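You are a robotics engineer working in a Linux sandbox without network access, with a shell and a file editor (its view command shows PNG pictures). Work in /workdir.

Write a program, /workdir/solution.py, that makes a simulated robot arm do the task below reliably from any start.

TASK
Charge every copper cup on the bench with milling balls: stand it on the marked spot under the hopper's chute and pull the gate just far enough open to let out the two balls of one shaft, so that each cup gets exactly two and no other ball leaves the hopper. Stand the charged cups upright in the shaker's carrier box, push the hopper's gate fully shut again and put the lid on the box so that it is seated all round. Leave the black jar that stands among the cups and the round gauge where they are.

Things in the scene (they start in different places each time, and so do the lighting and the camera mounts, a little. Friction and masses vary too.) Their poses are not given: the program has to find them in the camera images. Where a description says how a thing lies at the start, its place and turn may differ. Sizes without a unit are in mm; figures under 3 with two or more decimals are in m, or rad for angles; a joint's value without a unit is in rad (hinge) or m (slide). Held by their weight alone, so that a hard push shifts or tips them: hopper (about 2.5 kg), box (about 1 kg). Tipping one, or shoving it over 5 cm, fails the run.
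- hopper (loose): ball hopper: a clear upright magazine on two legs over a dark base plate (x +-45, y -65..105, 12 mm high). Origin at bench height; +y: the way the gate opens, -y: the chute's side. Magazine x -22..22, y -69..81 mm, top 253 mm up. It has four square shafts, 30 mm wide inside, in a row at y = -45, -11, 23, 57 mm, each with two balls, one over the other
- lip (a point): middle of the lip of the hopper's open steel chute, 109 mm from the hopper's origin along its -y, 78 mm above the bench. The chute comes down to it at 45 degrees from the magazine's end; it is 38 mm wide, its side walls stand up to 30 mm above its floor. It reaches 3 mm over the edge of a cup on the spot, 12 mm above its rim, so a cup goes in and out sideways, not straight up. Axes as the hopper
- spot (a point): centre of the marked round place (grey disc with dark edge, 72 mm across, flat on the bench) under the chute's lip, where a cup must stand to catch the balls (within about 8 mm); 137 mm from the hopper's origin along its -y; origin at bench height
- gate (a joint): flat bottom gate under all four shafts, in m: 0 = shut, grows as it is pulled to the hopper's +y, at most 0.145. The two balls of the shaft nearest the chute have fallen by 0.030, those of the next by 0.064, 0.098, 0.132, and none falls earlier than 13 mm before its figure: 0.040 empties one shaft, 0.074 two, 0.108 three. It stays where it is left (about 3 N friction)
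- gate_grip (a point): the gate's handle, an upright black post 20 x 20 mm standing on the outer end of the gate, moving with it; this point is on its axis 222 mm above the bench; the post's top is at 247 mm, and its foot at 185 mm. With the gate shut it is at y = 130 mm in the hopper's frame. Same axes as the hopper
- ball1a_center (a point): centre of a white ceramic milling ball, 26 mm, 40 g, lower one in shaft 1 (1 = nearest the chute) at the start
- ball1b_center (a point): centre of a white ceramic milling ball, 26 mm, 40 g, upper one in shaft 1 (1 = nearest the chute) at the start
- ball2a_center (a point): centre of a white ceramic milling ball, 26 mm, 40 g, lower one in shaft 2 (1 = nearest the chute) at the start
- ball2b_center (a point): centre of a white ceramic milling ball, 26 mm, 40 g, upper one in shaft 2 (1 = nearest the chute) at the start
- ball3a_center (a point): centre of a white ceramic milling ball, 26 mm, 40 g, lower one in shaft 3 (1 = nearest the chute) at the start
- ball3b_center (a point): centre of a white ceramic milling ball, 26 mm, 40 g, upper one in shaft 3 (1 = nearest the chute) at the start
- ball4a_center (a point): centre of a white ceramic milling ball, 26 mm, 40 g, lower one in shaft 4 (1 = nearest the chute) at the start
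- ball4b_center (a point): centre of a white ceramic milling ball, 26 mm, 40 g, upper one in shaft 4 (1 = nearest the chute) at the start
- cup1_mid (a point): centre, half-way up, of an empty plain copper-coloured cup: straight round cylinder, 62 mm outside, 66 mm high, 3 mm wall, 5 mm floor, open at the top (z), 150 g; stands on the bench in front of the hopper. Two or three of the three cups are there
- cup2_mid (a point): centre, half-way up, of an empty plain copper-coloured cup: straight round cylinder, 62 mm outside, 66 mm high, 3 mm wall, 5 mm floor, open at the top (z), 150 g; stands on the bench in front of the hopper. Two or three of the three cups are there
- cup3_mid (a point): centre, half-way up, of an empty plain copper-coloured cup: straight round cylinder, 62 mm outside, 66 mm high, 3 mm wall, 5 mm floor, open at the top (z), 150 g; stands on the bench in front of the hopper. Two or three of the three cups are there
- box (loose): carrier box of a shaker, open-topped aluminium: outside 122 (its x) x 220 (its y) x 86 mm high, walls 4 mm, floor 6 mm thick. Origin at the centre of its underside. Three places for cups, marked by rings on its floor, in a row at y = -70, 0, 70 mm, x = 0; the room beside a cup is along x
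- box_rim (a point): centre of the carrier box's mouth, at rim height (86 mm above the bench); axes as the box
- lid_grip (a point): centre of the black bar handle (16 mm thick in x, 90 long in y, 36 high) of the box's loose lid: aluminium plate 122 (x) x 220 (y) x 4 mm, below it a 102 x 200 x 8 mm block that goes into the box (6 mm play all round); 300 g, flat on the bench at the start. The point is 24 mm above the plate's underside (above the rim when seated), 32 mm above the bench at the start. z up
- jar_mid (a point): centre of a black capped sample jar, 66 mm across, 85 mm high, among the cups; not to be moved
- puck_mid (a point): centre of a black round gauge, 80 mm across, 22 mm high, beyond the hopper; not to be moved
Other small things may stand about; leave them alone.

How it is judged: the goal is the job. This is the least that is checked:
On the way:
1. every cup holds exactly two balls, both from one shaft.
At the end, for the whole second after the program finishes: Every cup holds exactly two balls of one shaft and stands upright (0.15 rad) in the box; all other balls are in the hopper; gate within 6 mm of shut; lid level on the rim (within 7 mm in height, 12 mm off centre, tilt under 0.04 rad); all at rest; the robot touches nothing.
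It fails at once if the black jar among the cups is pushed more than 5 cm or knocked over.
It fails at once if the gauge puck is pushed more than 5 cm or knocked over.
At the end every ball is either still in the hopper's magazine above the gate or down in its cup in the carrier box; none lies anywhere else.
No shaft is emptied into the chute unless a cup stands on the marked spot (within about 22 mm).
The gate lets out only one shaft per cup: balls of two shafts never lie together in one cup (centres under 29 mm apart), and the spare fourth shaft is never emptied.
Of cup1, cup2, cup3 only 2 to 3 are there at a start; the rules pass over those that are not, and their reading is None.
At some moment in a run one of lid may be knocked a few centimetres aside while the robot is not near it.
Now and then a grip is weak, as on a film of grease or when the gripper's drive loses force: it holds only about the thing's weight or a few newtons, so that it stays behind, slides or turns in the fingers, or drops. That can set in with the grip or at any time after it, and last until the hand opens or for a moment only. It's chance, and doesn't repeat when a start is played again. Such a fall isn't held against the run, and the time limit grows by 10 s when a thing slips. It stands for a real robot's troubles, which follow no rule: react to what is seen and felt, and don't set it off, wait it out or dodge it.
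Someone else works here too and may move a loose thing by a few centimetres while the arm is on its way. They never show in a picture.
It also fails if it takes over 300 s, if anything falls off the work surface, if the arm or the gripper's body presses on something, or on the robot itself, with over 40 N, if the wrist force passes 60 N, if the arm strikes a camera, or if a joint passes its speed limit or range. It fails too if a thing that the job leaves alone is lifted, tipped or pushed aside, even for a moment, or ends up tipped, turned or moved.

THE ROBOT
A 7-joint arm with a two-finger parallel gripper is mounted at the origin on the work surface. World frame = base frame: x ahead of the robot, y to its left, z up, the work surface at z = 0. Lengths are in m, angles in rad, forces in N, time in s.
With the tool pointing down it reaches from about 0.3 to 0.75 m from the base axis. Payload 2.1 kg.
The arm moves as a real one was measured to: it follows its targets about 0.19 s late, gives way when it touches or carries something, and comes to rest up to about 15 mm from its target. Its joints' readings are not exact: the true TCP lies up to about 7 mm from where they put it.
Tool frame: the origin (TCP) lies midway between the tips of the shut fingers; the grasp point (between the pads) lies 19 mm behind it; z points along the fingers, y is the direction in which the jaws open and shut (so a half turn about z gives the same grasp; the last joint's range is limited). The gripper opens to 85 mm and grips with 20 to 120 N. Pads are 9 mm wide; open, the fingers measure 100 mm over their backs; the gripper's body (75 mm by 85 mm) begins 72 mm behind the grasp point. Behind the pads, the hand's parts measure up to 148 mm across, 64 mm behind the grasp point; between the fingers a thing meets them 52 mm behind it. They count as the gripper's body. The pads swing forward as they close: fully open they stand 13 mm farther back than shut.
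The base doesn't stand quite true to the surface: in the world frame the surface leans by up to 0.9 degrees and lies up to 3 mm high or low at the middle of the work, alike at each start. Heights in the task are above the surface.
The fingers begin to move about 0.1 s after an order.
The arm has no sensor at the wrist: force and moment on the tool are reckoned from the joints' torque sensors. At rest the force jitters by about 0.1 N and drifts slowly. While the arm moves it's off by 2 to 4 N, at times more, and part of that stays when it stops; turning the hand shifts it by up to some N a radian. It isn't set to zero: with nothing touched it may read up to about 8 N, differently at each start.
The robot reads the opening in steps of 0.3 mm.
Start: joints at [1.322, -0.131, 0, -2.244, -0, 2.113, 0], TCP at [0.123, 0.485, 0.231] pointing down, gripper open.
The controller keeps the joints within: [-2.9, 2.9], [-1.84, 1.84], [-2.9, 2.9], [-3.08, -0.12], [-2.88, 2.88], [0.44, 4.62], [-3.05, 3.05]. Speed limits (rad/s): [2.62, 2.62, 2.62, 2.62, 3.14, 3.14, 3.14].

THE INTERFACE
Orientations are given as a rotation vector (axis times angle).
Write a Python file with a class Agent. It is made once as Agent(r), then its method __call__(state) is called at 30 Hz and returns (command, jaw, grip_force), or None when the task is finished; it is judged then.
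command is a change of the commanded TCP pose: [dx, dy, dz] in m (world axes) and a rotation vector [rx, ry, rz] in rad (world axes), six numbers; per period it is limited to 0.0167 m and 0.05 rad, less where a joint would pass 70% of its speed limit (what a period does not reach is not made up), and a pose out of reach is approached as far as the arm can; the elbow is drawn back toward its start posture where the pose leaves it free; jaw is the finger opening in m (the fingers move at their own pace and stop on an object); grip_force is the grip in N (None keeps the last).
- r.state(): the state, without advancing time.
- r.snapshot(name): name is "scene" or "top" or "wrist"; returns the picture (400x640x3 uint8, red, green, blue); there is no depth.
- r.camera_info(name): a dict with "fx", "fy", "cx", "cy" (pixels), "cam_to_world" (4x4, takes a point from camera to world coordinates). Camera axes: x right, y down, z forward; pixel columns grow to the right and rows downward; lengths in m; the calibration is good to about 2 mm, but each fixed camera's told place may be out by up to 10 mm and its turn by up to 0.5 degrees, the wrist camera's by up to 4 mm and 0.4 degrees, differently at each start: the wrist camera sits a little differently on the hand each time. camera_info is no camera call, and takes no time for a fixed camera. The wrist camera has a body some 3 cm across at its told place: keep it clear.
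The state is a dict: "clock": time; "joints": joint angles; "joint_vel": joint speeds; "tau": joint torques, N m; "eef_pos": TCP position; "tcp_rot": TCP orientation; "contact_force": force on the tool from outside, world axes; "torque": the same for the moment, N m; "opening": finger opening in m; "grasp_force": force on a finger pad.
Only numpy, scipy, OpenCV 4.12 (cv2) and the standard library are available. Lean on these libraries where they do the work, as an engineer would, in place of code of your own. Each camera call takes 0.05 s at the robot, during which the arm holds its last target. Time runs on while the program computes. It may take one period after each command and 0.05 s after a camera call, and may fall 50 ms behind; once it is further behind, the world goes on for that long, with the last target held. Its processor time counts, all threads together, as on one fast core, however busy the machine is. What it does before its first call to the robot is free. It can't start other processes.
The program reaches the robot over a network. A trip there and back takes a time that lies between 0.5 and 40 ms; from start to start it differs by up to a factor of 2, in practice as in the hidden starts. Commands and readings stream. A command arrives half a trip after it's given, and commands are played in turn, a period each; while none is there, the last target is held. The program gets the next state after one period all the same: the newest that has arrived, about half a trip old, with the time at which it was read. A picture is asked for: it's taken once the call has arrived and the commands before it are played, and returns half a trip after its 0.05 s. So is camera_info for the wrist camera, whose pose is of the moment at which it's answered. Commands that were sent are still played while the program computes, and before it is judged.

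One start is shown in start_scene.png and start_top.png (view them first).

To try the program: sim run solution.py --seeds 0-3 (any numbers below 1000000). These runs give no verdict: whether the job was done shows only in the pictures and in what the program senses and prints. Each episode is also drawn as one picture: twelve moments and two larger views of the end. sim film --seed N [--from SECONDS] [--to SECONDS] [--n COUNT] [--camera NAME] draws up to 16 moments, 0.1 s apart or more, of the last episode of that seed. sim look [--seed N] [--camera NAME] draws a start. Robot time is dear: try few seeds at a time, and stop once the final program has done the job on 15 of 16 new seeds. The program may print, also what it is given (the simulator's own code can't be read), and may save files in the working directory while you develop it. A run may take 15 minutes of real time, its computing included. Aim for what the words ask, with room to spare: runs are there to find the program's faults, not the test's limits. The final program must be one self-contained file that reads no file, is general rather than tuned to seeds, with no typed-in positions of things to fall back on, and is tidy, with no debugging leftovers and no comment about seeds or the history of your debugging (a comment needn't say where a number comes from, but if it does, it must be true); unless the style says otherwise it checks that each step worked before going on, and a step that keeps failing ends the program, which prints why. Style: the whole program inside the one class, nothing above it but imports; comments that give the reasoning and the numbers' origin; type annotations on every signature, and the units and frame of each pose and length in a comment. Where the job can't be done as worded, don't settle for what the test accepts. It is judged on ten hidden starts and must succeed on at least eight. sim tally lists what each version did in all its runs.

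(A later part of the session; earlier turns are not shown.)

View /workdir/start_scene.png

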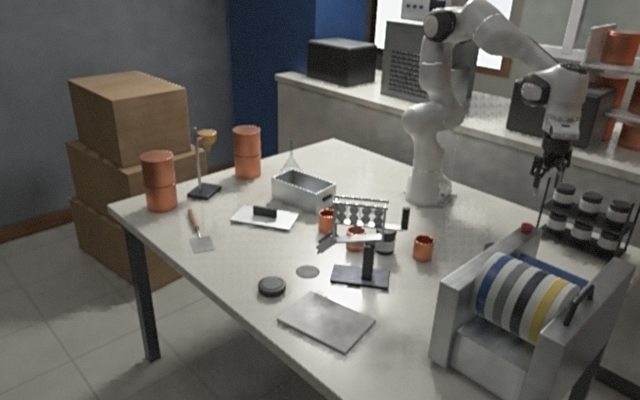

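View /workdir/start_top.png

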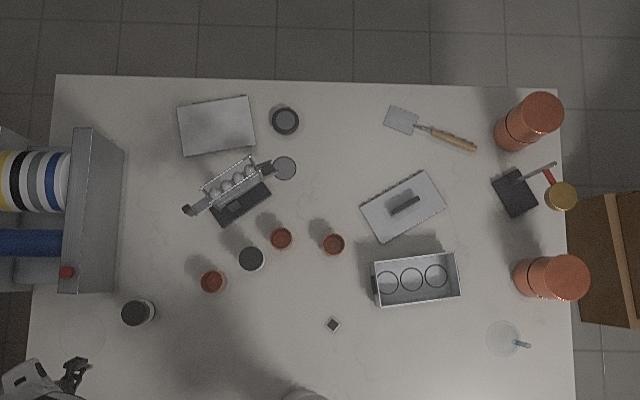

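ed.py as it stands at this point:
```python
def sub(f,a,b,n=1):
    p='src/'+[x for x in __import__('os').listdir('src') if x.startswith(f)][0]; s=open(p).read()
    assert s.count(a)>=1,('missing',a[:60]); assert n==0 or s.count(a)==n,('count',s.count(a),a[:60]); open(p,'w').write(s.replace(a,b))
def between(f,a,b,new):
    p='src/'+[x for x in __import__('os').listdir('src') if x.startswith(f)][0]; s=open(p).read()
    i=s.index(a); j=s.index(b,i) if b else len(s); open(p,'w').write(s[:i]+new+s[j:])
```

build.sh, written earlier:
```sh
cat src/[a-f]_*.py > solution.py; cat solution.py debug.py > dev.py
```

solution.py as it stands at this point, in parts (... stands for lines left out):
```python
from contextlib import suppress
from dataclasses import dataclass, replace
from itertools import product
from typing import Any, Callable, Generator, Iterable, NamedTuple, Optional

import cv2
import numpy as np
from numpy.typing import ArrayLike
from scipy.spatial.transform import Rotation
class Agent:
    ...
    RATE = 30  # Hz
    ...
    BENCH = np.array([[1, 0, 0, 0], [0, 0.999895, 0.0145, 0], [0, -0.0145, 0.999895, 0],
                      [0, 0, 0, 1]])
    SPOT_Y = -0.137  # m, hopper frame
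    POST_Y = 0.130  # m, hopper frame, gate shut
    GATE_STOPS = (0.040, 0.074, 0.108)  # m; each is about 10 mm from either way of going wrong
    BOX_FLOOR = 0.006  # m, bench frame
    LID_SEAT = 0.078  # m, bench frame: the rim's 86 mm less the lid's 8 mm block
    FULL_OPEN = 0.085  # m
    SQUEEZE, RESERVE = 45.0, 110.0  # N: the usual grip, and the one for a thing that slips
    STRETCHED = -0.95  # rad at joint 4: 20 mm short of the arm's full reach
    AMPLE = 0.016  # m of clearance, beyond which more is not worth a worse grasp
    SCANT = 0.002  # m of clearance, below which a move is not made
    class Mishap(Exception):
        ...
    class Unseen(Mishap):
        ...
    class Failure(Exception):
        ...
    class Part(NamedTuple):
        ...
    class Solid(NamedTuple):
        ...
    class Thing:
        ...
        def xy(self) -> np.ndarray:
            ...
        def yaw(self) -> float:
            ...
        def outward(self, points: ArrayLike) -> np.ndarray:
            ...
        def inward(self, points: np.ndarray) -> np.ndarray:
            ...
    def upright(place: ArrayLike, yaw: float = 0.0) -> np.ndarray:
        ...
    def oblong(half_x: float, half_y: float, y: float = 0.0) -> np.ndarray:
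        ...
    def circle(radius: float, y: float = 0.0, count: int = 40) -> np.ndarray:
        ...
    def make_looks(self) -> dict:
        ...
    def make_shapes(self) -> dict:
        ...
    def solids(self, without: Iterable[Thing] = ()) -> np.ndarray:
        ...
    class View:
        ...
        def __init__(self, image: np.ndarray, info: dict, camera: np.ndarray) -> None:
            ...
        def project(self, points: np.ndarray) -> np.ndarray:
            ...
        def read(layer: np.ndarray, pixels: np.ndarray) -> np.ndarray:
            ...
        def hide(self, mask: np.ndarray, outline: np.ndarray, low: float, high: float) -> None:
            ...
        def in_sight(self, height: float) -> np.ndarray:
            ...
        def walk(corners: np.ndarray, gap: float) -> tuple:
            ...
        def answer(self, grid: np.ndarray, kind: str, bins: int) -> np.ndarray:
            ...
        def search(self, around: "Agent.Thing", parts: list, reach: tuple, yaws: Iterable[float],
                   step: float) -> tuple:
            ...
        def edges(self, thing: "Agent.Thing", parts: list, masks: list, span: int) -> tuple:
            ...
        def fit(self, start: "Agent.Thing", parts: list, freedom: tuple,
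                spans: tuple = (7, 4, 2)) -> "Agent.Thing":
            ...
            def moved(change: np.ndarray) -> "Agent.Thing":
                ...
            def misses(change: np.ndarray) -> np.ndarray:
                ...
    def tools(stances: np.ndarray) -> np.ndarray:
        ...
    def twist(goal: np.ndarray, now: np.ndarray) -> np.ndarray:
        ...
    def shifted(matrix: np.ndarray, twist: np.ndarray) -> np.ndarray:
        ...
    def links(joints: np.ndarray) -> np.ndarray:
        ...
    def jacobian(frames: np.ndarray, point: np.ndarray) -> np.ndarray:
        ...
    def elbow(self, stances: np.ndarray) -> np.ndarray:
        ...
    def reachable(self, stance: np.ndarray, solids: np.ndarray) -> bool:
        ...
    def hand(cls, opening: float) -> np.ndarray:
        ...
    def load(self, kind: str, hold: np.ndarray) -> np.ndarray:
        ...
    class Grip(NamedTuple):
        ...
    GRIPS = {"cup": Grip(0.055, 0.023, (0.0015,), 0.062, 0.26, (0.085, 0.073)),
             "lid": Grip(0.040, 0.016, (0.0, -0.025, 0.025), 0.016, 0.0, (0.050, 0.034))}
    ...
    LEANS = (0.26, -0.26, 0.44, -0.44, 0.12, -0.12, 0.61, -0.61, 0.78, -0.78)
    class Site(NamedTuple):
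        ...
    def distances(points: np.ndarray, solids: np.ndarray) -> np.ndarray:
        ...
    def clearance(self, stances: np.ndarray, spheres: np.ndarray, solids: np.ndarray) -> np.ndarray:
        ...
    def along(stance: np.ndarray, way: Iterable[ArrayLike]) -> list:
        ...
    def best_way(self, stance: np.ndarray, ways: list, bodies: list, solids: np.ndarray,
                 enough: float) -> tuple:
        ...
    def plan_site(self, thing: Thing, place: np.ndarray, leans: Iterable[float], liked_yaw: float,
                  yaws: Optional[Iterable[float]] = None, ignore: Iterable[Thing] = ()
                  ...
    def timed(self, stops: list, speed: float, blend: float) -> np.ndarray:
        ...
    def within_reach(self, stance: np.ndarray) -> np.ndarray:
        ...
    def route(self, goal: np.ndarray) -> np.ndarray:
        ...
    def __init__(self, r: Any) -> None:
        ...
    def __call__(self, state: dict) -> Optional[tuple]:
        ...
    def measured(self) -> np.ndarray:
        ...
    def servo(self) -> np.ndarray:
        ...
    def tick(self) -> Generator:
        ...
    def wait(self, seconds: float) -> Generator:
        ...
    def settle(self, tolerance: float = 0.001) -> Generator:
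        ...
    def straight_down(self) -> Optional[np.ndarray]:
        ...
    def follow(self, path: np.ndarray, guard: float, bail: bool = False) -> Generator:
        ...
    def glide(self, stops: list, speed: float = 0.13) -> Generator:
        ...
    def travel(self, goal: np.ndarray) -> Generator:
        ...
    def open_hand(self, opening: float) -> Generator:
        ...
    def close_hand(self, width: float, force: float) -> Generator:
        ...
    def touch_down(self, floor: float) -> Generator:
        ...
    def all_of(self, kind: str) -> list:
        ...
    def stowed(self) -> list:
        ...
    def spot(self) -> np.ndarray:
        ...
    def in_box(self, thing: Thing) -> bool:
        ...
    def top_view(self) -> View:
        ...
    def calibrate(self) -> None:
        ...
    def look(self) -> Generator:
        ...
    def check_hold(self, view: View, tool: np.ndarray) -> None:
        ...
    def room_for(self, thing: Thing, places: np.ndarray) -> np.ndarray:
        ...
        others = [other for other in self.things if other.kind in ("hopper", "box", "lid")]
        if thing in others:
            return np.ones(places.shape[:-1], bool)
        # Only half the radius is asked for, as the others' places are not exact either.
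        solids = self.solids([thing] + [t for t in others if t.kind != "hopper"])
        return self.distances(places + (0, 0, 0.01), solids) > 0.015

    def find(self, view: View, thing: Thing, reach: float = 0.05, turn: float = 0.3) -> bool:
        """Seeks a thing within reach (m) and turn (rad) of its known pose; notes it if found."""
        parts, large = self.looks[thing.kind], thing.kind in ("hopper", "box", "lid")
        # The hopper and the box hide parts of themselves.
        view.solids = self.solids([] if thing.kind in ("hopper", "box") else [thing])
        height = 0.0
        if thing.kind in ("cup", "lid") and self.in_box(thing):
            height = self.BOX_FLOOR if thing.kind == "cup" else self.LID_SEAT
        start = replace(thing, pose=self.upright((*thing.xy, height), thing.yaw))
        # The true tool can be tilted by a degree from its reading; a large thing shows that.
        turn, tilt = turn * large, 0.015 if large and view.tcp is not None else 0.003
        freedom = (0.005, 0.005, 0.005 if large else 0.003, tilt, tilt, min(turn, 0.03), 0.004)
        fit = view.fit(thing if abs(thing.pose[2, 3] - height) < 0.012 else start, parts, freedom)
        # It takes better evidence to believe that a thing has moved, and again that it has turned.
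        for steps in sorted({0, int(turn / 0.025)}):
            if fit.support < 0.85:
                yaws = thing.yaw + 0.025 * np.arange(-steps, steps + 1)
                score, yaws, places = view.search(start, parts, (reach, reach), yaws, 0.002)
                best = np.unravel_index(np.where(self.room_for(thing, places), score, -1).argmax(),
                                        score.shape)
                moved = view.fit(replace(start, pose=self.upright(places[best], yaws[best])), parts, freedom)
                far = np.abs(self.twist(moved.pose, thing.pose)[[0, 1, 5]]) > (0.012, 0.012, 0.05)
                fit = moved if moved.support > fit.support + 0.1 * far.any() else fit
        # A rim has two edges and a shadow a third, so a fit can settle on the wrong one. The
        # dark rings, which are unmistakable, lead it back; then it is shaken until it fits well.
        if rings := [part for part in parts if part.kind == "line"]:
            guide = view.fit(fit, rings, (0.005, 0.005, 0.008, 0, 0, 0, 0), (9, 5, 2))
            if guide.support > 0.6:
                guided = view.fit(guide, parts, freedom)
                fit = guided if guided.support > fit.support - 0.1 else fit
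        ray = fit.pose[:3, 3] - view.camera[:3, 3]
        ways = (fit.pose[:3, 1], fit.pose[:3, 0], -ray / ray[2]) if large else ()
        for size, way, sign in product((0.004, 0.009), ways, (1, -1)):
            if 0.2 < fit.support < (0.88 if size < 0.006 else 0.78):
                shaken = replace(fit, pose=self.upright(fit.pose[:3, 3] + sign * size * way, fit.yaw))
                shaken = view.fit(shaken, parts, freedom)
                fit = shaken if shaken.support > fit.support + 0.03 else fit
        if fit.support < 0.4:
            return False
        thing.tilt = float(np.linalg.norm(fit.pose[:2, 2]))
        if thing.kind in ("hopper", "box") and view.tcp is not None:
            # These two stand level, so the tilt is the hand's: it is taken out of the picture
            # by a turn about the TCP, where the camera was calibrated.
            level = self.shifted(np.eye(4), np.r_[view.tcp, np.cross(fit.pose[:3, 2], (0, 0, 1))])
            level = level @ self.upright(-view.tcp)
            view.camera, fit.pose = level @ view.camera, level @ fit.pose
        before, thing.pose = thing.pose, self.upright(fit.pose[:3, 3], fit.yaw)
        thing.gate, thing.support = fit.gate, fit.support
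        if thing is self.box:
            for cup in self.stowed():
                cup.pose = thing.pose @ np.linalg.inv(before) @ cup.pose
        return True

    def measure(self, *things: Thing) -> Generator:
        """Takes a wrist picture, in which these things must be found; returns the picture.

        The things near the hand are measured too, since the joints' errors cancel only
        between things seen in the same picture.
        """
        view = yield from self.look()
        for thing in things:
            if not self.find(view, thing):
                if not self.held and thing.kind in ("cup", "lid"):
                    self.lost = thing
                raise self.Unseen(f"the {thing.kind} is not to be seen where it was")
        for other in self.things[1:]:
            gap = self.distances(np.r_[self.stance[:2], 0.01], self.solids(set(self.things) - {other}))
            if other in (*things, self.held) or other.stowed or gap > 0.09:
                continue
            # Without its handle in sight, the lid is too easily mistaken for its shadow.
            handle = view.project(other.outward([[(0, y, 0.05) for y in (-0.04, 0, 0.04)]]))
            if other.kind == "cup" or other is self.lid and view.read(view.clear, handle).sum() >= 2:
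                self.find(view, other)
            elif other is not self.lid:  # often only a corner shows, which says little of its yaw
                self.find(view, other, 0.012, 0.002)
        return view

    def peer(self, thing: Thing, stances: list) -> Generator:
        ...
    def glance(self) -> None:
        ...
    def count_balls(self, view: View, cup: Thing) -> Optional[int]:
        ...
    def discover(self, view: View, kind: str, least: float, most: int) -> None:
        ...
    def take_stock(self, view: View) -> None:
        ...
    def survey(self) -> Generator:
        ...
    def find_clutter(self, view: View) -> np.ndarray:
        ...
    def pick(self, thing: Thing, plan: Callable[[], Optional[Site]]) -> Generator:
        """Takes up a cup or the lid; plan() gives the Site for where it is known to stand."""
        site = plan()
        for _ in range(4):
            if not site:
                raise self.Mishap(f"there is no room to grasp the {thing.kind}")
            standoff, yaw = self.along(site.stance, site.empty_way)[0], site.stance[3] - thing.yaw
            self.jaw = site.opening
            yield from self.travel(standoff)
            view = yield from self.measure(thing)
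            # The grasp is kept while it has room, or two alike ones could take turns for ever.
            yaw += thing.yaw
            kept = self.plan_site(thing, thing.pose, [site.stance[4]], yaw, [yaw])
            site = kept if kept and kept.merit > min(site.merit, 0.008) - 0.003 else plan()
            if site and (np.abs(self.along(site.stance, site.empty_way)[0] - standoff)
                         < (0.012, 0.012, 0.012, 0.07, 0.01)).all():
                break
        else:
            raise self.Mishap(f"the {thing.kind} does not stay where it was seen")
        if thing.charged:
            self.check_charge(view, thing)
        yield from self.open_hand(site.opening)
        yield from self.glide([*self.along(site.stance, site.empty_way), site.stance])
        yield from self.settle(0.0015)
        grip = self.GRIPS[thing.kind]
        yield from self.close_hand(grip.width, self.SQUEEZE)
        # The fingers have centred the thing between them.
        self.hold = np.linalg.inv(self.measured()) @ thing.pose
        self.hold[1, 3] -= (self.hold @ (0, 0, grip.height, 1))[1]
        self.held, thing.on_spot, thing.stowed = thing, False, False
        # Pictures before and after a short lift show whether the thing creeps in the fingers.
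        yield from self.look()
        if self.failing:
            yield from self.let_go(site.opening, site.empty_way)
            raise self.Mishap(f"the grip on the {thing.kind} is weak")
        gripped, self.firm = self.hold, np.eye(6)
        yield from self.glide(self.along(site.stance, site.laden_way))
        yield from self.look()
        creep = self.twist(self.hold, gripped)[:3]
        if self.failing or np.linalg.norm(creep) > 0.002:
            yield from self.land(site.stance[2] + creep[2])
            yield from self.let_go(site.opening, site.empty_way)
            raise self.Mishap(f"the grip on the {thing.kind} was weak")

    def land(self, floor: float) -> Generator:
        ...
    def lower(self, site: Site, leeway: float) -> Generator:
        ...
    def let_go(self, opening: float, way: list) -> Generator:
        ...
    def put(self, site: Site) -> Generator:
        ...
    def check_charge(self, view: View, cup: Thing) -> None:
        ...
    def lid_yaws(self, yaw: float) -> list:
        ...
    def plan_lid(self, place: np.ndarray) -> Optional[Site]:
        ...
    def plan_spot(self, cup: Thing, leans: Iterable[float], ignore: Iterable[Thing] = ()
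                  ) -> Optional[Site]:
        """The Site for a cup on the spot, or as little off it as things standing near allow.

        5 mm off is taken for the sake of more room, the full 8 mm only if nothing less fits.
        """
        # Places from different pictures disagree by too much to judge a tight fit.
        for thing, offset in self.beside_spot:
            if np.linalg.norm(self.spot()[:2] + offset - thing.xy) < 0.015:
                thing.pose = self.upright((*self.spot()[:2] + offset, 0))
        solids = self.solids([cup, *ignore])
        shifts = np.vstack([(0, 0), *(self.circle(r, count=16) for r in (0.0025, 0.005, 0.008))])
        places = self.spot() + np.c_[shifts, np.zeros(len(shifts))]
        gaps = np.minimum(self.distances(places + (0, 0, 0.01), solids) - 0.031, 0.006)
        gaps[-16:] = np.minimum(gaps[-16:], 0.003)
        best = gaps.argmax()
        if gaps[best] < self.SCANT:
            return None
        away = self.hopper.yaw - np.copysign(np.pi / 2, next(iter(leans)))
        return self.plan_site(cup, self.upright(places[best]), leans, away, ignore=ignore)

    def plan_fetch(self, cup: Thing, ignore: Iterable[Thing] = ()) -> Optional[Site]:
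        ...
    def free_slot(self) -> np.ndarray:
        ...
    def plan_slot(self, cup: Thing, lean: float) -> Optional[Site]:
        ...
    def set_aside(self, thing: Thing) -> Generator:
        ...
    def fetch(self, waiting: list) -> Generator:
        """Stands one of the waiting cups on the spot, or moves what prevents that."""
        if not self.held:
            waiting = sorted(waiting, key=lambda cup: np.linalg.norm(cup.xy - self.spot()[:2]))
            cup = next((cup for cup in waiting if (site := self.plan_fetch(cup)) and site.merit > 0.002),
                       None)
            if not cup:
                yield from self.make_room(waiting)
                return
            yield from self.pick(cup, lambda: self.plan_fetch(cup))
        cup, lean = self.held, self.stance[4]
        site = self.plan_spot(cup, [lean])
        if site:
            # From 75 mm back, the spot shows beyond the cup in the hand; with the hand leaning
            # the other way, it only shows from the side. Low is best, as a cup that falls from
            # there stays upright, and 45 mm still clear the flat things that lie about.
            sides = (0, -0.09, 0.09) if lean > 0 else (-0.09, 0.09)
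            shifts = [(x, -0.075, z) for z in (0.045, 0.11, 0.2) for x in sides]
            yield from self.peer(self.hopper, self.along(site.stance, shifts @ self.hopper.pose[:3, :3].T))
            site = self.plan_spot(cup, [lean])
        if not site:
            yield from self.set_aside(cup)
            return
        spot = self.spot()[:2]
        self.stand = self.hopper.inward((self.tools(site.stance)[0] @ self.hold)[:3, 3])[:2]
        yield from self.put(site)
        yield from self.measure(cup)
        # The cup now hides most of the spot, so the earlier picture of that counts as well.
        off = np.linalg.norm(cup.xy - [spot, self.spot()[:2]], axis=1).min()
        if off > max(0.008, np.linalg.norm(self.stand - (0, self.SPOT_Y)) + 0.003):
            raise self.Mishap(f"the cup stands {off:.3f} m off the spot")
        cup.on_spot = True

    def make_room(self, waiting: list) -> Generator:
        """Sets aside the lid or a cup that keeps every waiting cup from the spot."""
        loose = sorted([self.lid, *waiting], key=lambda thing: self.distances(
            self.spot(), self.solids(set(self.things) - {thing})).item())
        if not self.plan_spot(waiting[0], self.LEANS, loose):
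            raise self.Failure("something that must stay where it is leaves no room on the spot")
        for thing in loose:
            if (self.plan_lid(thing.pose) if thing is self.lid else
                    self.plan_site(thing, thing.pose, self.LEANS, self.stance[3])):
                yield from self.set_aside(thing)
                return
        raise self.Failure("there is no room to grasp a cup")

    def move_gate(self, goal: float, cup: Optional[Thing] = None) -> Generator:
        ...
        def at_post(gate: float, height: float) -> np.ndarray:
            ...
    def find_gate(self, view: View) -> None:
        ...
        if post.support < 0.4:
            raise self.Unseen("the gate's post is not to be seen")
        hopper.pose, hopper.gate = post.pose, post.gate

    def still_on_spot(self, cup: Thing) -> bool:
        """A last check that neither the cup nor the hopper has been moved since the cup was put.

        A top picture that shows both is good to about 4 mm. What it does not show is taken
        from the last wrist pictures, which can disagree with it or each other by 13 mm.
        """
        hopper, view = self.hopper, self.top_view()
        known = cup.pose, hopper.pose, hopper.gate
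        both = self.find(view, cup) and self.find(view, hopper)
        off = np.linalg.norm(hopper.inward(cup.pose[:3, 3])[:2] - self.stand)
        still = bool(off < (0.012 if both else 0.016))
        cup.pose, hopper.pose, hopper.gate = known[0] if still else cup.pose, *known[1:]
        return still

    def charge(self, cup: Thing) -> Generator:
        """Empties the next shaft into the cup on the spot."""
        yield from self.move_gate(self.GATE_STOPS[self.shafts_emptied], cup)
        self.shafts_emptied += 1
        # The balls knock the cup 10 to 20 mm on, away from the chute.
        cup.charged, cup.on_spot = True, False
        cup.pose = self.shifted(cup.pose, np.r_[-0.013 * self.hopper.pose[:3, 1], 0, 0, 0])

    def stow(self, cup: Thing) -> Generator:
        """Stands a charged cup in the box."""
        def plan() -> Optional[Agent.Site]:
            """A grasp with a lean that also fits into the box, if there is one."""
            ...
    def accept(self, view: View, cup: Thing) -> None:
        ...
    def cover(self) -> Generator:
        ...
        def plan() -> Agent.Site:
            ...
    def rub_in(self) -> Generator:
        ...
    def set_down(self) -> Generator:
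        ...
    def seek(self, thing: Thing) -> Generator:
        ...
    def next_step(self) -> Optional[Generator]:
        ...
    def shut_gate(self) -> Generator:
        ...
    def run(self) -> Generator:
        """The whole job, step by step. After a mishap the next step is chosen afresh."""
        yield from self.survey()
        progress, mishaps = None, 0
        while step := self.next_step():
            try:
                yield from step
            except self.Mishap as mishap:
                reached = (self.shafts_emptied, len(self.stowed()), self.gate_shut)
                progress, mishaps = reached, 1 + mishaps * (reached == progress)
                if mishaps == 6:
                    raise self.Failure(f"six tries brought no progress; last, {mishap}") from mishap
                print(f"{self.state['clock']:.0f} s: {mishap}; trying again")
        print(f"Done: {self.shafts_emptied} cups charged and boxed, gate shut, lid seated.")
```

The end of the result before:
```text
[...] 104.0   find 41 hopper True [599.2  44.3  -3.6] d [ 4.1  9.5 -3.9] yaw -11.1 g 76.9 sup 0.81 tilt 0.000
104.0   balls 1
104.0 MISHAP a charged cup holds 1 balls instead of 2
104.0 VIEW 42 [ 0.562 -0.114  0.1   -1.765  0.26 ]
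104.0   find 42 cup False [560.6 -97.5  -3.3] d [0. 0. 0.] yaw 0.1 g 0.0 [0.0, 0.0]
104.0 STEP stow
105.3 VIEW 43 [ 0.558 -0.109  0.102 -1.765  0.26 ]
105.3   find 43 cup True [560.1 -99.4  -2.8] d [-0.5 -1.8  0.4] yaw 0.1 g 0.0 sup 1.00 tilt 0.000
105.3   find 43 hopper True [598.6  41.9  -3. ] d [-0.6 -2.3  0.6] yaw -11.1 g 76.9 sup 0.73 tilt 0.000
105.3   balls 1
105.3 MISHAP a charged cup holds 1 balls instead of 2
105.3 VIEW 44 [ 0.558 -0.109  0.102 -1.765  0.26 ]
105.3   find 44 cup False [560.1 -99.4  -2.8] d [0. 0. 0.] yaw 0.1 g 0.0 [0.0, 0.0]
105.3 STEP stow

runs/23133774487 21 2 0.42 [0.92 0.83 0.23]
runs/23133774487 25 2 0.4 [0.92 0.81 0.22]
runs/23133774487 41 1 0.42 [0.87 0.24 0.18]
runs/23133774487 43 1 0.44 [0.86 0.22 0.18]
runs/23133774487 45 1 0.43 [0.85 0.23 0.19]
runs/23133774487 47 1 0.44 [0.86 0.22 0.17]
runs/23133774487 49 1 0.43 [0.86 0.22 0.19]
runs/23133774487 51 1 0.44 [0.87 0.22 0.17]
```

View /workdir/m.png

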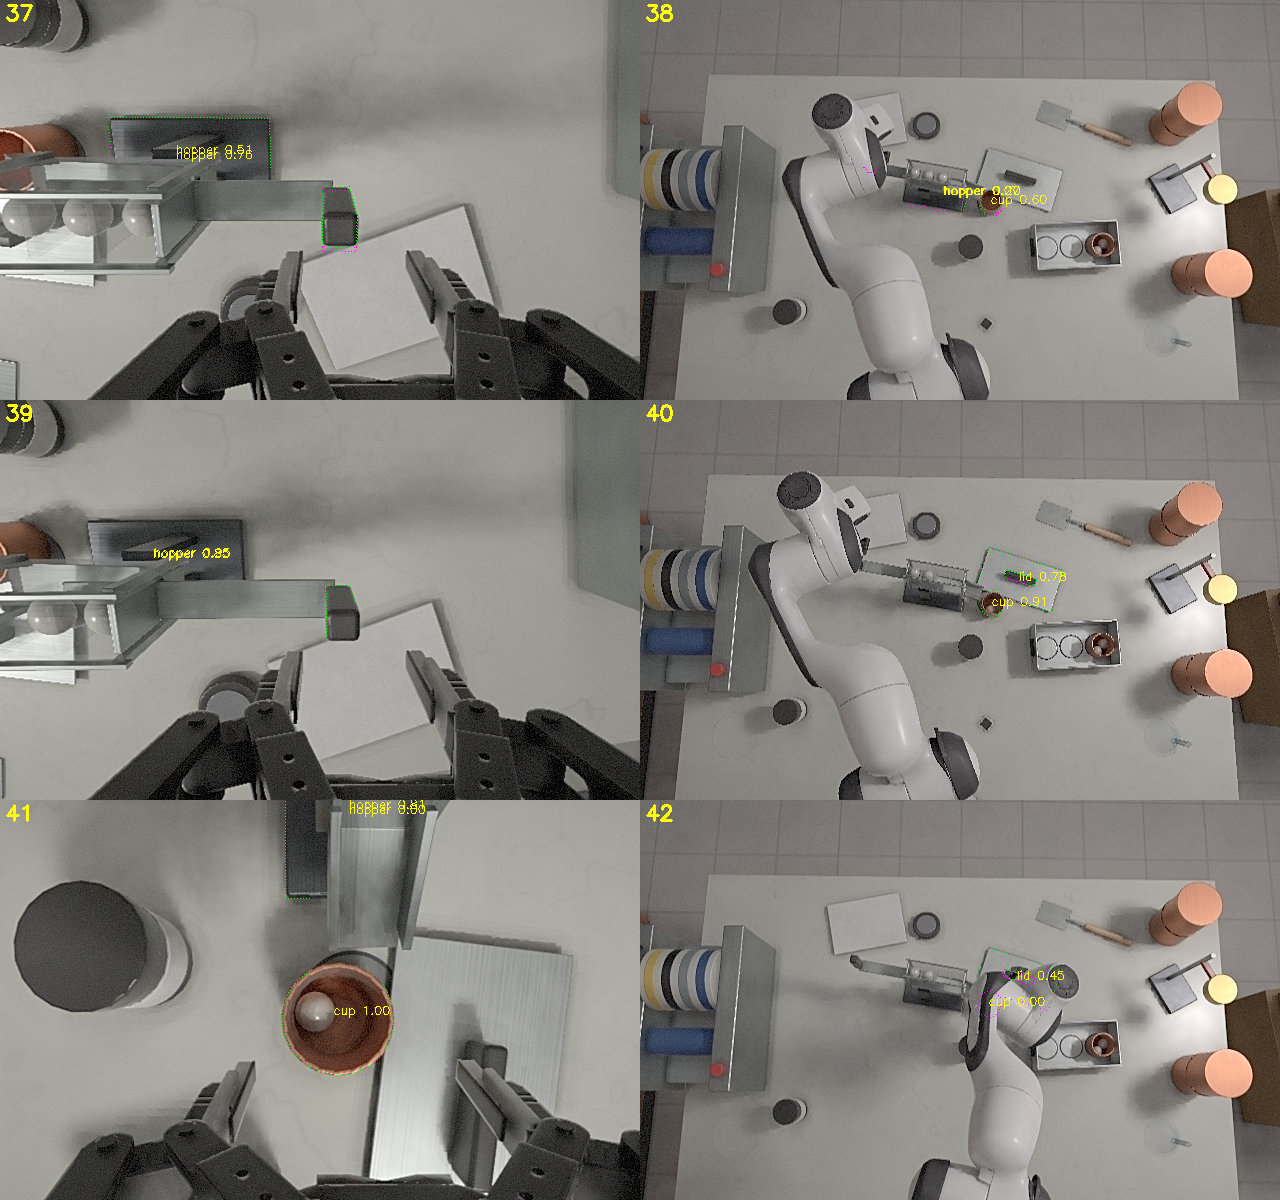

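```bash
cd /workdir && sim film --seed 105 --from 97.2 --to 98.7 --n 16 --camera top; awk '$1>52 && $1<85' runs/23133774487/log.txt | grep "lid\|STEP\|PUT\|MISH" | cut -c1-170; python3 - <<'E'
import cv2,numpy as np,pickle
c=[cv2.resize((255*(pickle.load(open(f'/workdir/runs/23133774487/{k}.pkl','rb'))[0][130:255,240:440,::-1]/255)**.7).astype('u1'),(640,400),interpolation=cv2.INTER_CUBIC) for k in (38,40)]
w=[pickle.load(open(f'/workdir/runs/23133774487/{k}.pkl','rb'))[0][...,::-1] for k in (34,35)]
cv2.imwrite('/workdir/m.png',np.vstack([np.hstack(c),np.hstack(w)]))
E
```

View /workdir/m.png

View /workdir/pics/film_37_105.png

```text
picture: /workdir/pics/part_2_105.png
58.8 PUT [ 0.45  -0.382  0.04  -1.52   0.26 ] 0.073 [[0.001, -0.019, 0.072]] [[0.0, 0.0, 0.02]] 0.0029
62.2   find 26 lid True [ 633.9 -182.1   -0.6] d [-34.5  15.8  -8.3] yaw -17.2 g 0.0 sup 0.79 tilt 0.000
62.2 STEP fetch
64.8   find 27 lid True [ 637.5 -178.    -4.3] d [ 3.6  4.  -3.7] yaw -17.7 g 0.0 sup 0.93 tilt 0.017
71.5 MISHAP the grip on the lid was weak
71.5   find 30 lid False [ 639.3 -175.6   -6.7] d [0. 0. 0.] yaw -17.9 g 0.0 [0.29, 0.27]
71.5 STEP fetch
84.6 PUT [ 0.568 -0.087  0.029  1.383 -0.26 ] 0.085 [[-0.004, -0.019, 0.072]] [[0.0, 0.0, 0.004], [-0.021, -0.021, 0.004], [-0.021, -0.021, 0.02]] 0.014
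```

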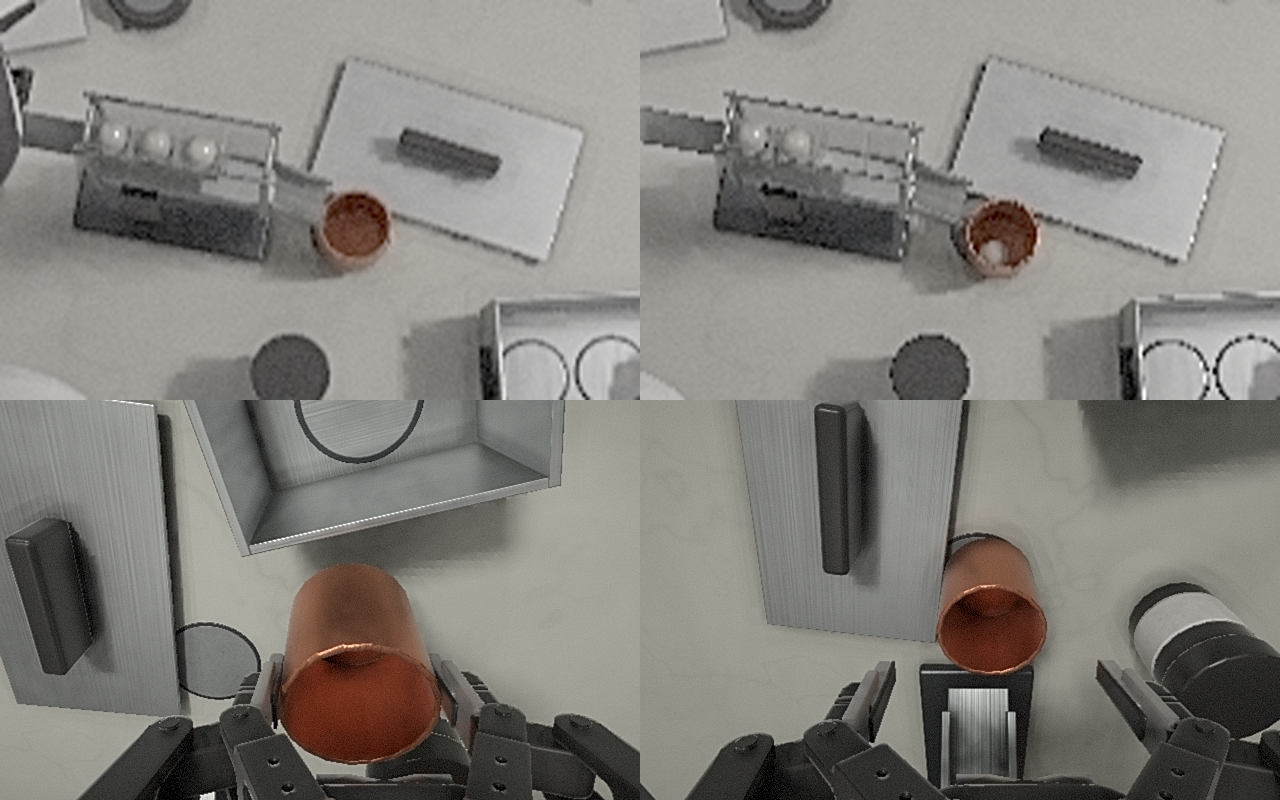

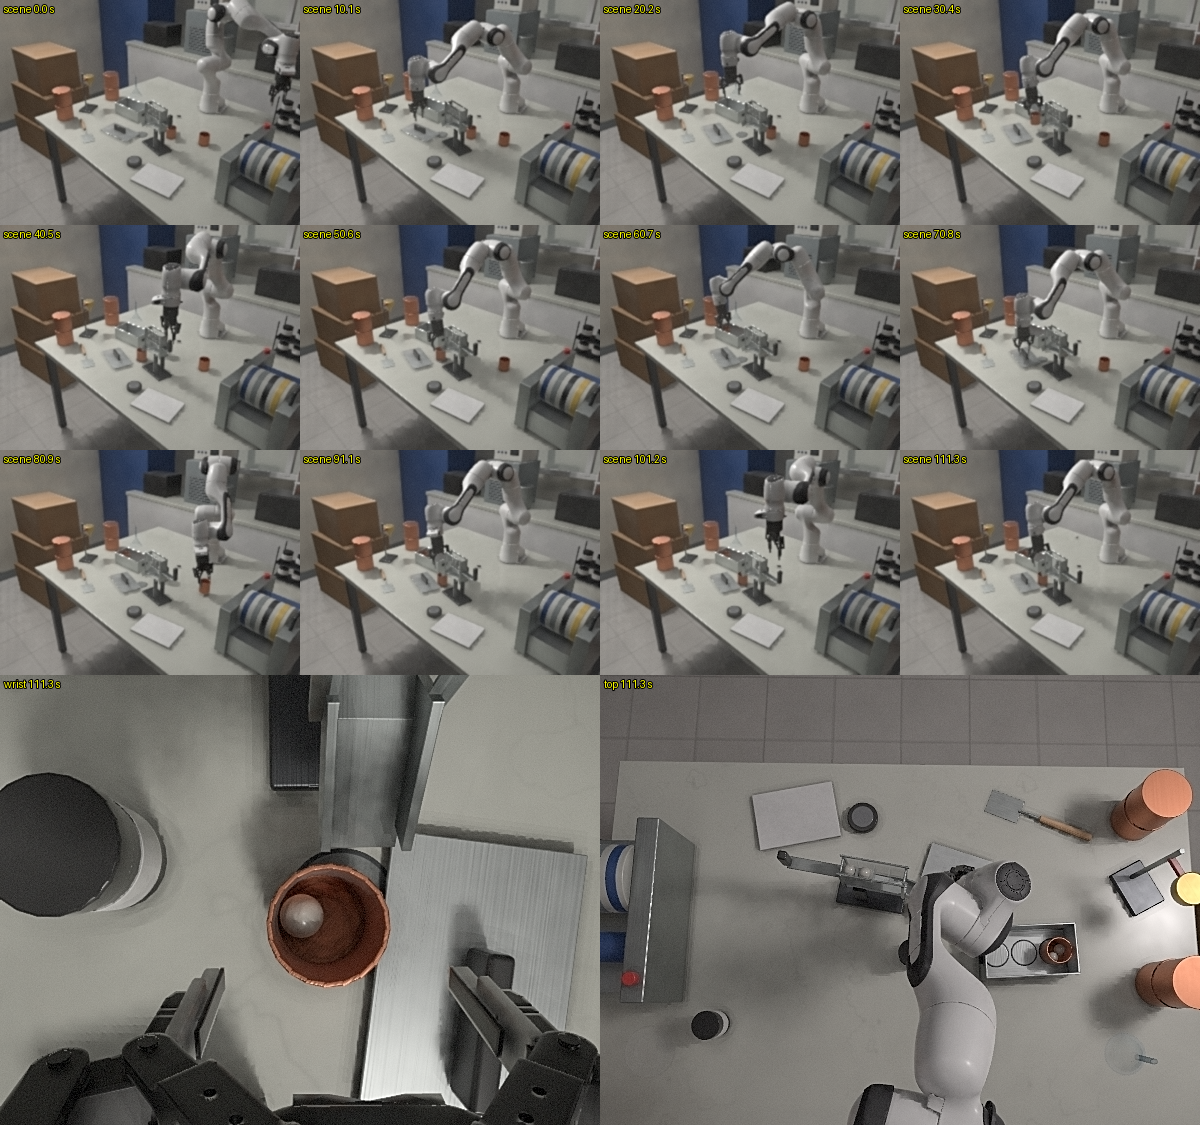

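```bash
cd /workdir && python3 - <<'E'
import cv2,numpy as np
m=cv2.imread('pics/part_2_105.png'); print(m.shape)
H,W=m.shape[0]//4,m.shape[1]//4
t=[cv2.resize(m[i*H:(i+1)*H,j*W:(j+1)*W][int(H*.36):int(H*.72),int(W*.40):int(W*.72)],(460,380),interpolation=cv2.INTER_CUBIC) for i in range(4) for j in range(4)]
cv2.imwrite('m.png',(255*(np.vstack([np.hstack(t[i:i+4]) for i in range(0,16,4)])/255)**.7).astype('u1'))
E
python3 - <<'E'
import re,glob,numpy as np
# where each cup stood relative to the spot (hopper frame) and how far it was knocked
for d in sorted(glob.glob('/workdir/runs/*')):
    try: L=open(d+'/log.txt').read()
    except Exception: continue
    o=[]
    for m in re.finditer(r'touch .*\n.*VIEW.*\n.*cup True \[(.*?)\].*\n.*hopper True \[(.*?)\] d.*yaw (\S+).*sup (\S+)(?:.*\n)+?.*STEP (\w+)(?:.*\n)+?.*balls (\w+)',L):
        if m[5]!='charge': continue
        try: c=np.array(m[1].split(),float); h=np.array(m[2].split(),float)
        except ValueError: continue
        y=np.radians(float(m[3])); e=(c-h)[:2]; o.append('(%.1f,%.1f s%s b%s)'%(e@(np.cos(y),np.sin(y)),e@(-np.sin(y),np.cos(y))+137,m[4][:4],m[6]))
    if o: print(d[14:],*o)
E
```

View /workdir/m.png

```text
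(900, 1200, 3)
225801780 (-1.5,0.4 s[0.7 b2)
226204848 (-4.4,-3.1 s[0.6 b2)
226432711 (-2.3,-0.8 s[0.8 b2) (-1.0,-2.4 s[0.9 b2)
226432813 (3.1,-2.4 s[0.1 b2) (-0.4,-1.2 s[0.7 b2)
226877559 (-2.2,-3.3 s0.63 b1)
226877588 (-2.8,-4.1 s0.82 b2) (-3.5,-2.0 s0.82 b1) (-1.1,-1.5 s0.85 b2)
226877811 (1.8,-4.9 s0.91 b2) (-1.1,-3.2 s0.77 b2)
226877879 (-4.4,-3.8 s0.65 b2) (-5.0,-2.0 s0.62 b2) (-0.0,1.6 s0.83 b2)
227665553 (-1.5,-2.9 s0.83 b2) (-1.8,-1.7 s1.00 b2)
227665630 (-1.9,-1.8 s0.83 b2) (-0.6,-2.1 s0.83 b2)
227665651 (0.8,-4.2 s0.78 b2) (0.7,1.0 s0.63 b2) (-0.7,-7.0 s0.77 b2)
227665652 (-0.5,-3.6 s0.97 b2) (-1.9,-4.4 s0.83 b2) (-2.2,-4.0 s0.72 b2)
228187020 (-7.6,1.5 s0.55 b2)
228187172 (-0.8,-2.5 s0.83 b2)
228187181 (-0.5,-4.6 s0.82 b2) (0.2,-4.6 s0.70 b2)
228675729 (0.1,1.2 s1.00 b2) (0.8,0.2 s0.92 b2)
228675732 (0.8,-0.2 s0.93 b2) (2.3,-1.4 s1.00 b2) (1.5,-1.0 s0.93 b2)
228676975 (-5.7,-1.2 s0.90 b2) (-0.9,6.0 s1.00 b2) (-2.1,1.0 s0.73 b2)
229356537 (1.3,2.5 s0.93 b2) (-0.3,1.0 s0.83 b2)
229356593 (0.3,-1.6 s0.92 b2) (1.7,-0.9 s1.00 b2)
229356595 (-0.0,4.1 s0.60 b2) (0.4,3.4 s0.60 b2)
23075632416 (0.7,0.3 s0.82 b2) (0.0,-0.5 s0.82 b2)
23075633336 (3.7,7.2 s0.93 b2) (11.5,-1.3 s0.43 b0) (5.5,3.9 s0.94 b2)
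23133759506 (1.0,0.9 s0.93 b2) (2.0,-2.8 s1.00 b3) (0.7,0.1 s0.93 b2)
23133774487 (-0.2,-0.3 s0.74 b2) (-6.6,-0.2 s0.95 b1)
23133783410 (0.5,-0.9 s0.98 b2) (3.4,0.2 s0.89 b2)
```

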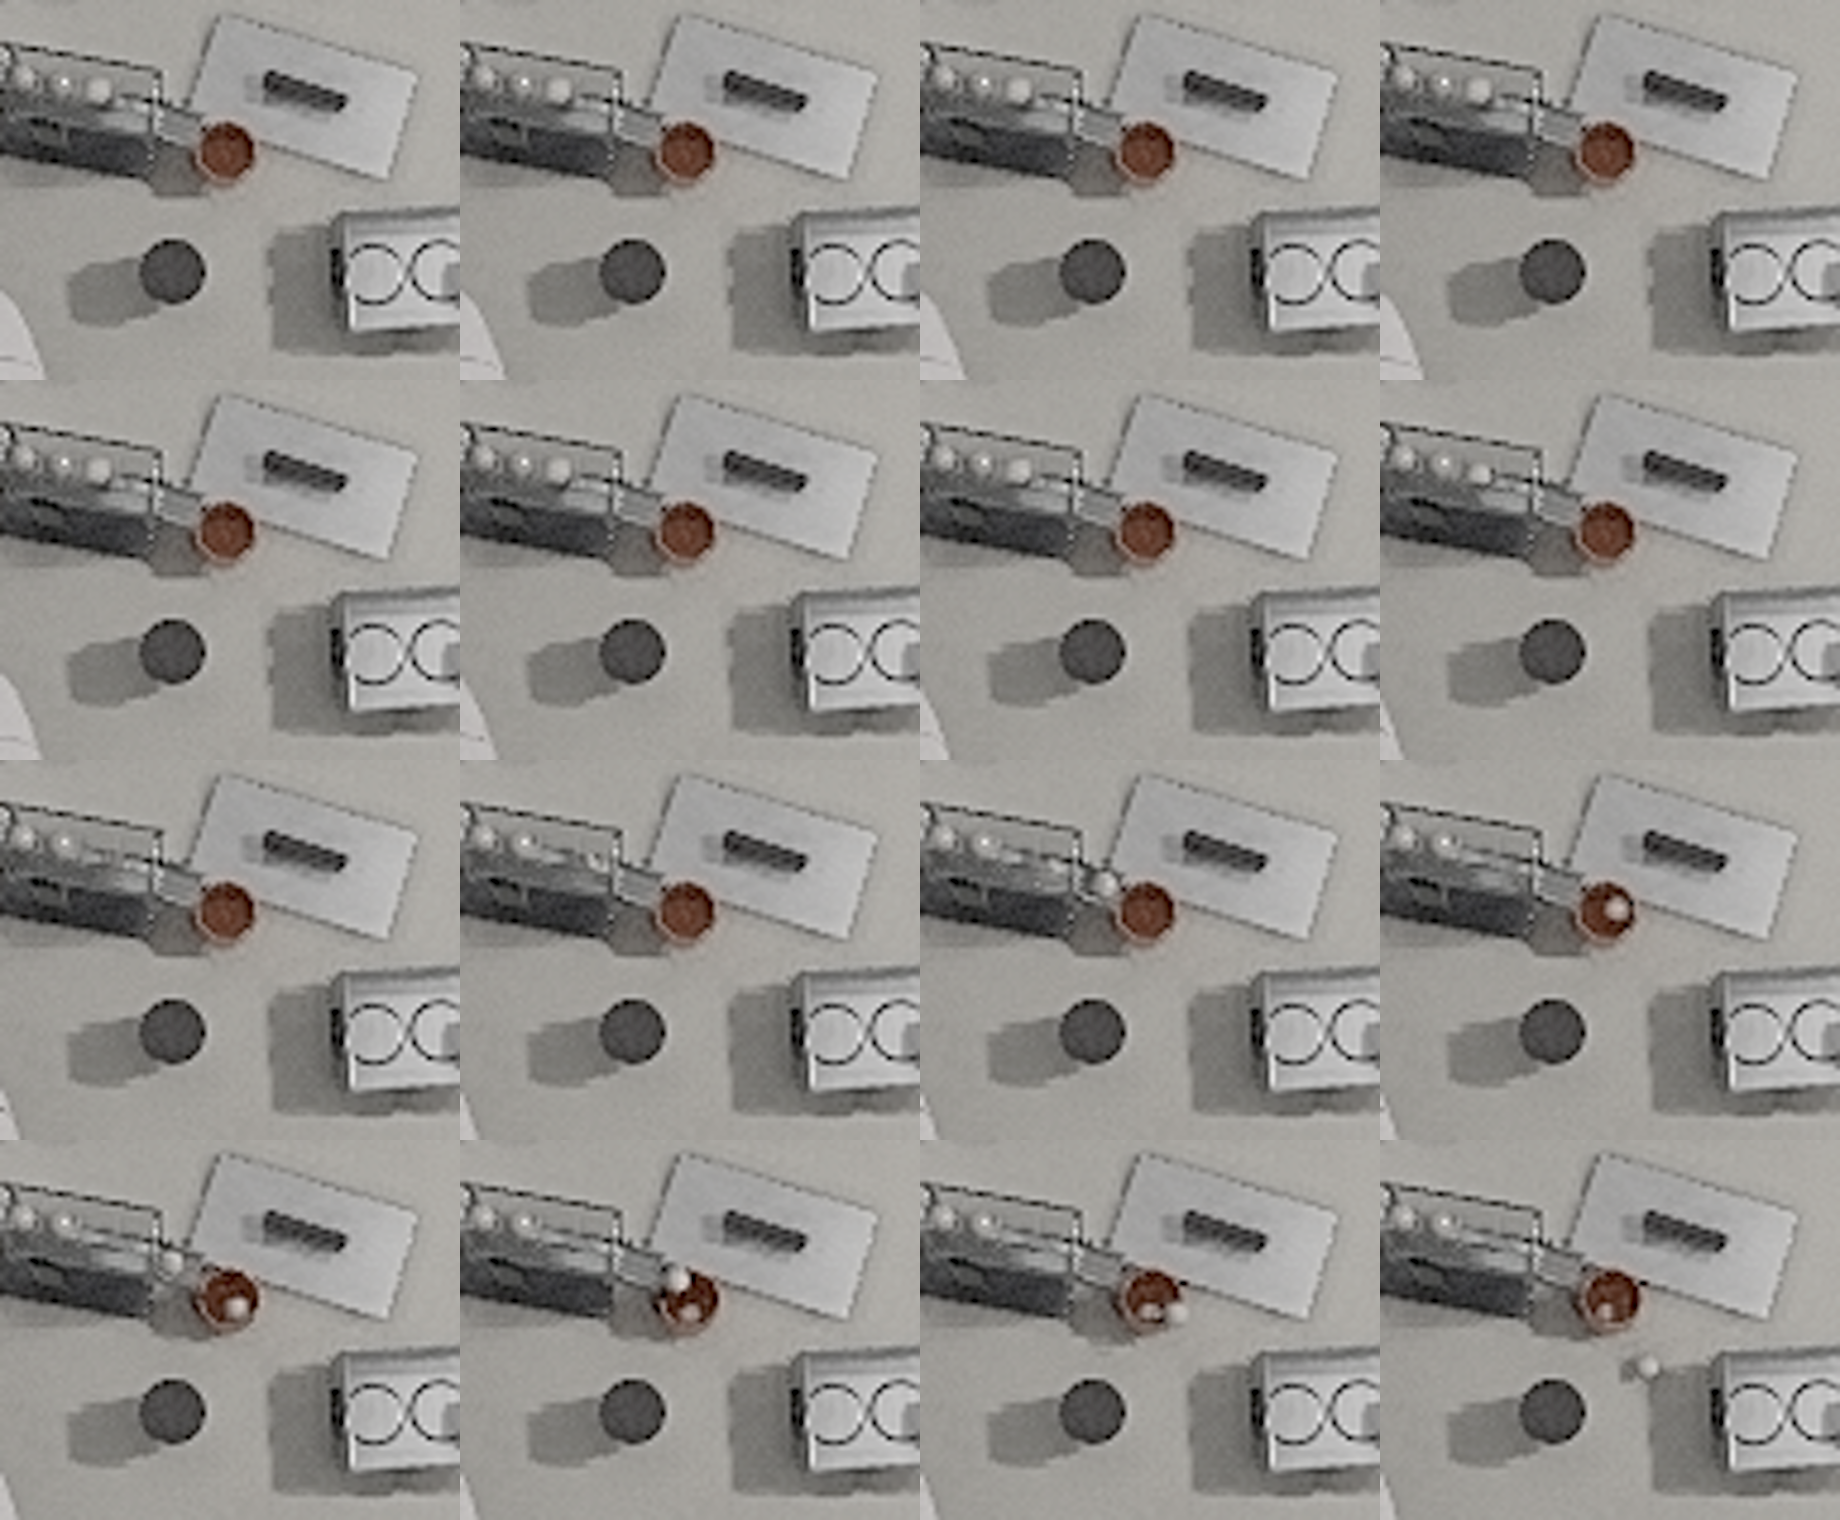

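```bash
cd /workdir && cat > p15.py <<'E'
from ed import *
between('f','''        """The Site for a cup on the spot, or as little''','''        best = gaps.argmax()''','''        """The Site for a cup on the spot; None if something loose has to be moved first.

        The first ball knocks the cup away from the chute, and off-centre the second can then
        clip the rim and skip out. So the aim is 2 mm toward the hopper, and is given up, by up
        to the 8 mm allowed, only for what must not be moved.
        """
        # Places from different pictures disagree by too much to judge a tight fit.
        for thing, offset in self.beside_spot:
            if np.linalg.norm(self.spot()[:2] + offset - thing.xy) < 0.015:
                thing.pose = self.upright((*self.spot()[:2] + offset, 0))
        # Loose things must leave room for a 20 mm slide. More is asked before the cup is taken
        # up than after, so that a closer look does not overturn the plan.
        fixed = [thing for thing in self.things if thing.kind not in ("cup", "lid")]
        slide = self.hopper.outward([(0, self.SPOT_Y - y, 0.01) for y in (0, 0.01, 0.02)])
        gap = self.distances(slide, self.solids([cup, *ignore, *fixed])).min() - 0.031
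        if gap < (0.003 if self.held else 0.012):
            return None
        solids = self.solids([cup, *ignore])
        rings = [self.circle(r, count=16) for r in (0.003, 0.005, 0.008)]
        shifts = np.vstack([(0, 0.002), *(ring[np.argsort(-ring[:, 1])] for ring in rings)])
        places = self.hopper.outward(np.c_[shifts + (0, self.SPOT_Y), np.zeros(len(shifts))])
        gaps = np.minimum(self.distances(places + (0, 0, 0.01), self.solids(set(self.things) - set(fixed)))
                          - 0.031, 0.005)
        gaps[-16:] = np.minimum(gaps[-16:], 0.003)
''')
sub('f','''        solids = self.solids([cup, *ignore])
        rings =''','''        rings =''')
sub('f','''        if not site:
            yield from self.set_aside(cup)
            return
        spot =''','''        if not site:
            yield from self.set_aside(cup)
            raise self.Mishap("there was no room for the cup on the spot")
        spot =''')
sub('f','''        if not site:
            yield from self.set_aside(cup)
            return
        # An end cup''','''        if not site:
            yield from self.set_aside(cup)
            raise self.Mishap("there was no room for the cup in the box")
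        # An end cup''')
sub('f','max(0.008, np.linalg.norm(self.stand','max(0.007, np.linalg.norm(self.stand')
sub('f','''        for thing in loose:
            if (self.plan_lid''','''        helpful = (thing for thing in loose
                   if any(self.plan_fetch(cup, [thing]) for cup in waiting if cup is not thing))
        for thing in chain(helpful, loose):
            if (self.plan_lid''')
sub('a','from itertools import product','from itertools import chain, product')
between('f','''        A top picture that shows both''','''        cup.pose, hopper.pose, hopper.gate =''','''        The cup is taken from the top, if it shows there. The wrist camera's hopper can be 13 mm
        from that, and the top camera's is often half hidden, so it need agree with one only.
        """
        hopper, view = self.hopper, self.top_view()
        known = cup.pose, hopper.pose, hopper.gate
        seen = self.find(view, cup)
        places = [hopper.inward(cup.pose[:3, 3])[:2]]
        if seen and self.find(view, hopper, 0.015, 0.002):
            places.append(hopper.inward(cup.pose[:3, 3])[:2])
        still = bool(np.linalg.norm(places - self.stand, axis=1).min() < 0.015)
''')
between('f','''        # The balls knock the cup 10 to 20 mm on''','''    def stow''','''        cup.charged, cup.on_spot = True, False
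        # The balls knock the cup 10 to 20 mm on, away from the chute, if nothing stops it.
        room = self.distances(cup.outward((0, 0, 0.01)), self.solids([cup, self.hopper])) - 0.031
        slide = np.clip(room, 0, 0.013)
        cup.pose = self.shifted(cup.pose, np.r_[-slide * self.hopper.pose[:3, 1], 0, 0, 0])

''')
sub('f','''            if not site:
                raise self.Mishap(f"there is no room to grasp''','''            if not site:
                self.lost = thing  # a fresh look may show more room
                raise self.Mishap(f"there is no room to grasp''')
sub('e','''    def find(self, view: View, thing: Thing, reach: float = 0.05, turn: float = 0.3) -> bool:
        """Seeks a thing within reach (m) and turn (rad) of its known pose; notes it if found."""''','''    def find(self, view: View, thing: Thing, reach: float = 0.05, turn: float = 0.3,
             least: float = 0.4) -> bool:
        """Seeks a thing within reach (m) and turn (rad) of its known pose, and notes its new
        pose if that has the least support asked for."""''')
sub('e','if fit.support < 0.4:','if fit.support < least:')
sub('e','self.find(view, other, 0.012, 0.002)','self.find(view, other, 0.012, 0.002, 0.7 if other in (self.hopper, self.box) else 0.4)')
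between('f','''        progress, mishaps = None, 0''','''        print(f"Done''','''        progress, idle, trouble = None, 0, ""
        while step := self.next_step():
            try:
                yield from step
            except self.Mishap as mishap:
                trouble = f"; last, {mishap}"
                print(f"{self.state['clock']:.0f} s: {mishap}; trying again")
            reached = (self.shafts_emptied, len(self.stowed()), self.gate_shut, self.covered)
            progress, idle = reached, (idle + 1) * (reached == progress)
            if idle == 12:  # room for several slips, each of which takes up to three steps
                raise self.Failure(f"twelve steps brought no progress{trouble}")
''')
E
python3 p15.py; sh build.sh; OMP_NUM_THREADS=1 python3 off.py 200 300 > o200.txt; grep -ic none o200.txt; grep -i none o200.txt | cut -c1-170; sim run dev.py --seeds 105,276,106,107 2>&1 | tail -50
```

```text
0
seed 105: ran (168.65 s, 13.55 s of it while the program computed)
  peaks (forces smoothed over 0.04 s; joint_speed as a share of its limit): {'wrist_N': 11.57, 'joint_speed': 0.58}; upsets: ['cup1 was moved 29 mm at 30.4 s', 'lid knocked at 50.5 s']
  printed:
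    DIR /workdir/runs/23323319634
    17 s: the grip on the lid was weak; trying again
    83 s: the grip on the lid was weak; trying again
    Done: 2 cups charged and boxed, gate shut, lid seated.
seed 276: ran (234.67 s, 31.6 s of it while the program computed)
  peaks (forces smoothed over 0.04 s; joint_speed as a share of its limit): {'wrist_N': 18.55, 'joint_speed': 0.44}; upsets: ['lid knocked at 26.8 s', 'cup1 was moved 28 mm at 30.1 s']
  printed:
    DIR /workdir/runs/23323294220
    34 s: there is no room to grasp the cup; trying again
    98 s: the hopper is not to be seen past the cup; trying again
    110 s: the hopper is not to be seen past the cup; trying again
    123 s: the hopper is not to be seen past the cup; trying again
    135 s: the hopper is not to be seen past the cup; trying again
    147 s: the hopper is not to be seen past the cup; trying again
    160 s: the hopper is not to be seen past the cup; trying again
    172 s: the hopper is not to be seen past the cup; trying again
    184 s: the hopper is not to be seen past the cup; trying again
    196 s: the hopper is not to be seen past the cup; trying again
    208 s: the hopper is not to be seen past the cup; trying again
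    221 s: the hopper is not to be seen past the cup; trying again
    233 s: the hopper is not to be seen past the cup; trying again
    Stopped: twelve steps brought no progress; last, the hopper is not to be seen past the cup
seed 106: ran (202.69 s, 13.75 s of it while the program computed)
  peaks (forces smoothed over 0.04 s; joint_speed as a share of its limit): {'wrist_N': 10.87, 'joint_speed': 0.56}; upsets: ['lid knocked at 55.9 s']
  printed:
    DIR /workdir/runs/23323304627
    170 s: the grip on the lid was weak; trying again
    177 s: the grip on the lid was weak; trying again
    185 s: the grip on the lid was weak; trying again
    Done: 3 cups charged and boxed, gate shut, lid seated.
seed 107: ran (129.44 s, 9.98 s of it while the program computed)
  peaks (forces smoothed over 0.04 s; joint_speed as a share of its limit): {'wrist_N': 11.09, 'joint_speed': 0.54}; upsets: ['lid knocked at 20.1 s']
  printed:
    DIR /workdir/runs/23323289486
    112 s: the grip on the lid is weak; trying again
    Done: 2 cups charged and boxed, gate shut, lid seated.
seed 105 drawn, picture: /workdir/pics/film_41_105.png
seed 106 drawn, picture: /workdir/pics/film_41_106.png
seed 107 drawn, picture: /workdir/pics/film_41_107.png
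seed 276 drawn, picture: /workdir/pics/film_41_276.png
4 run
```

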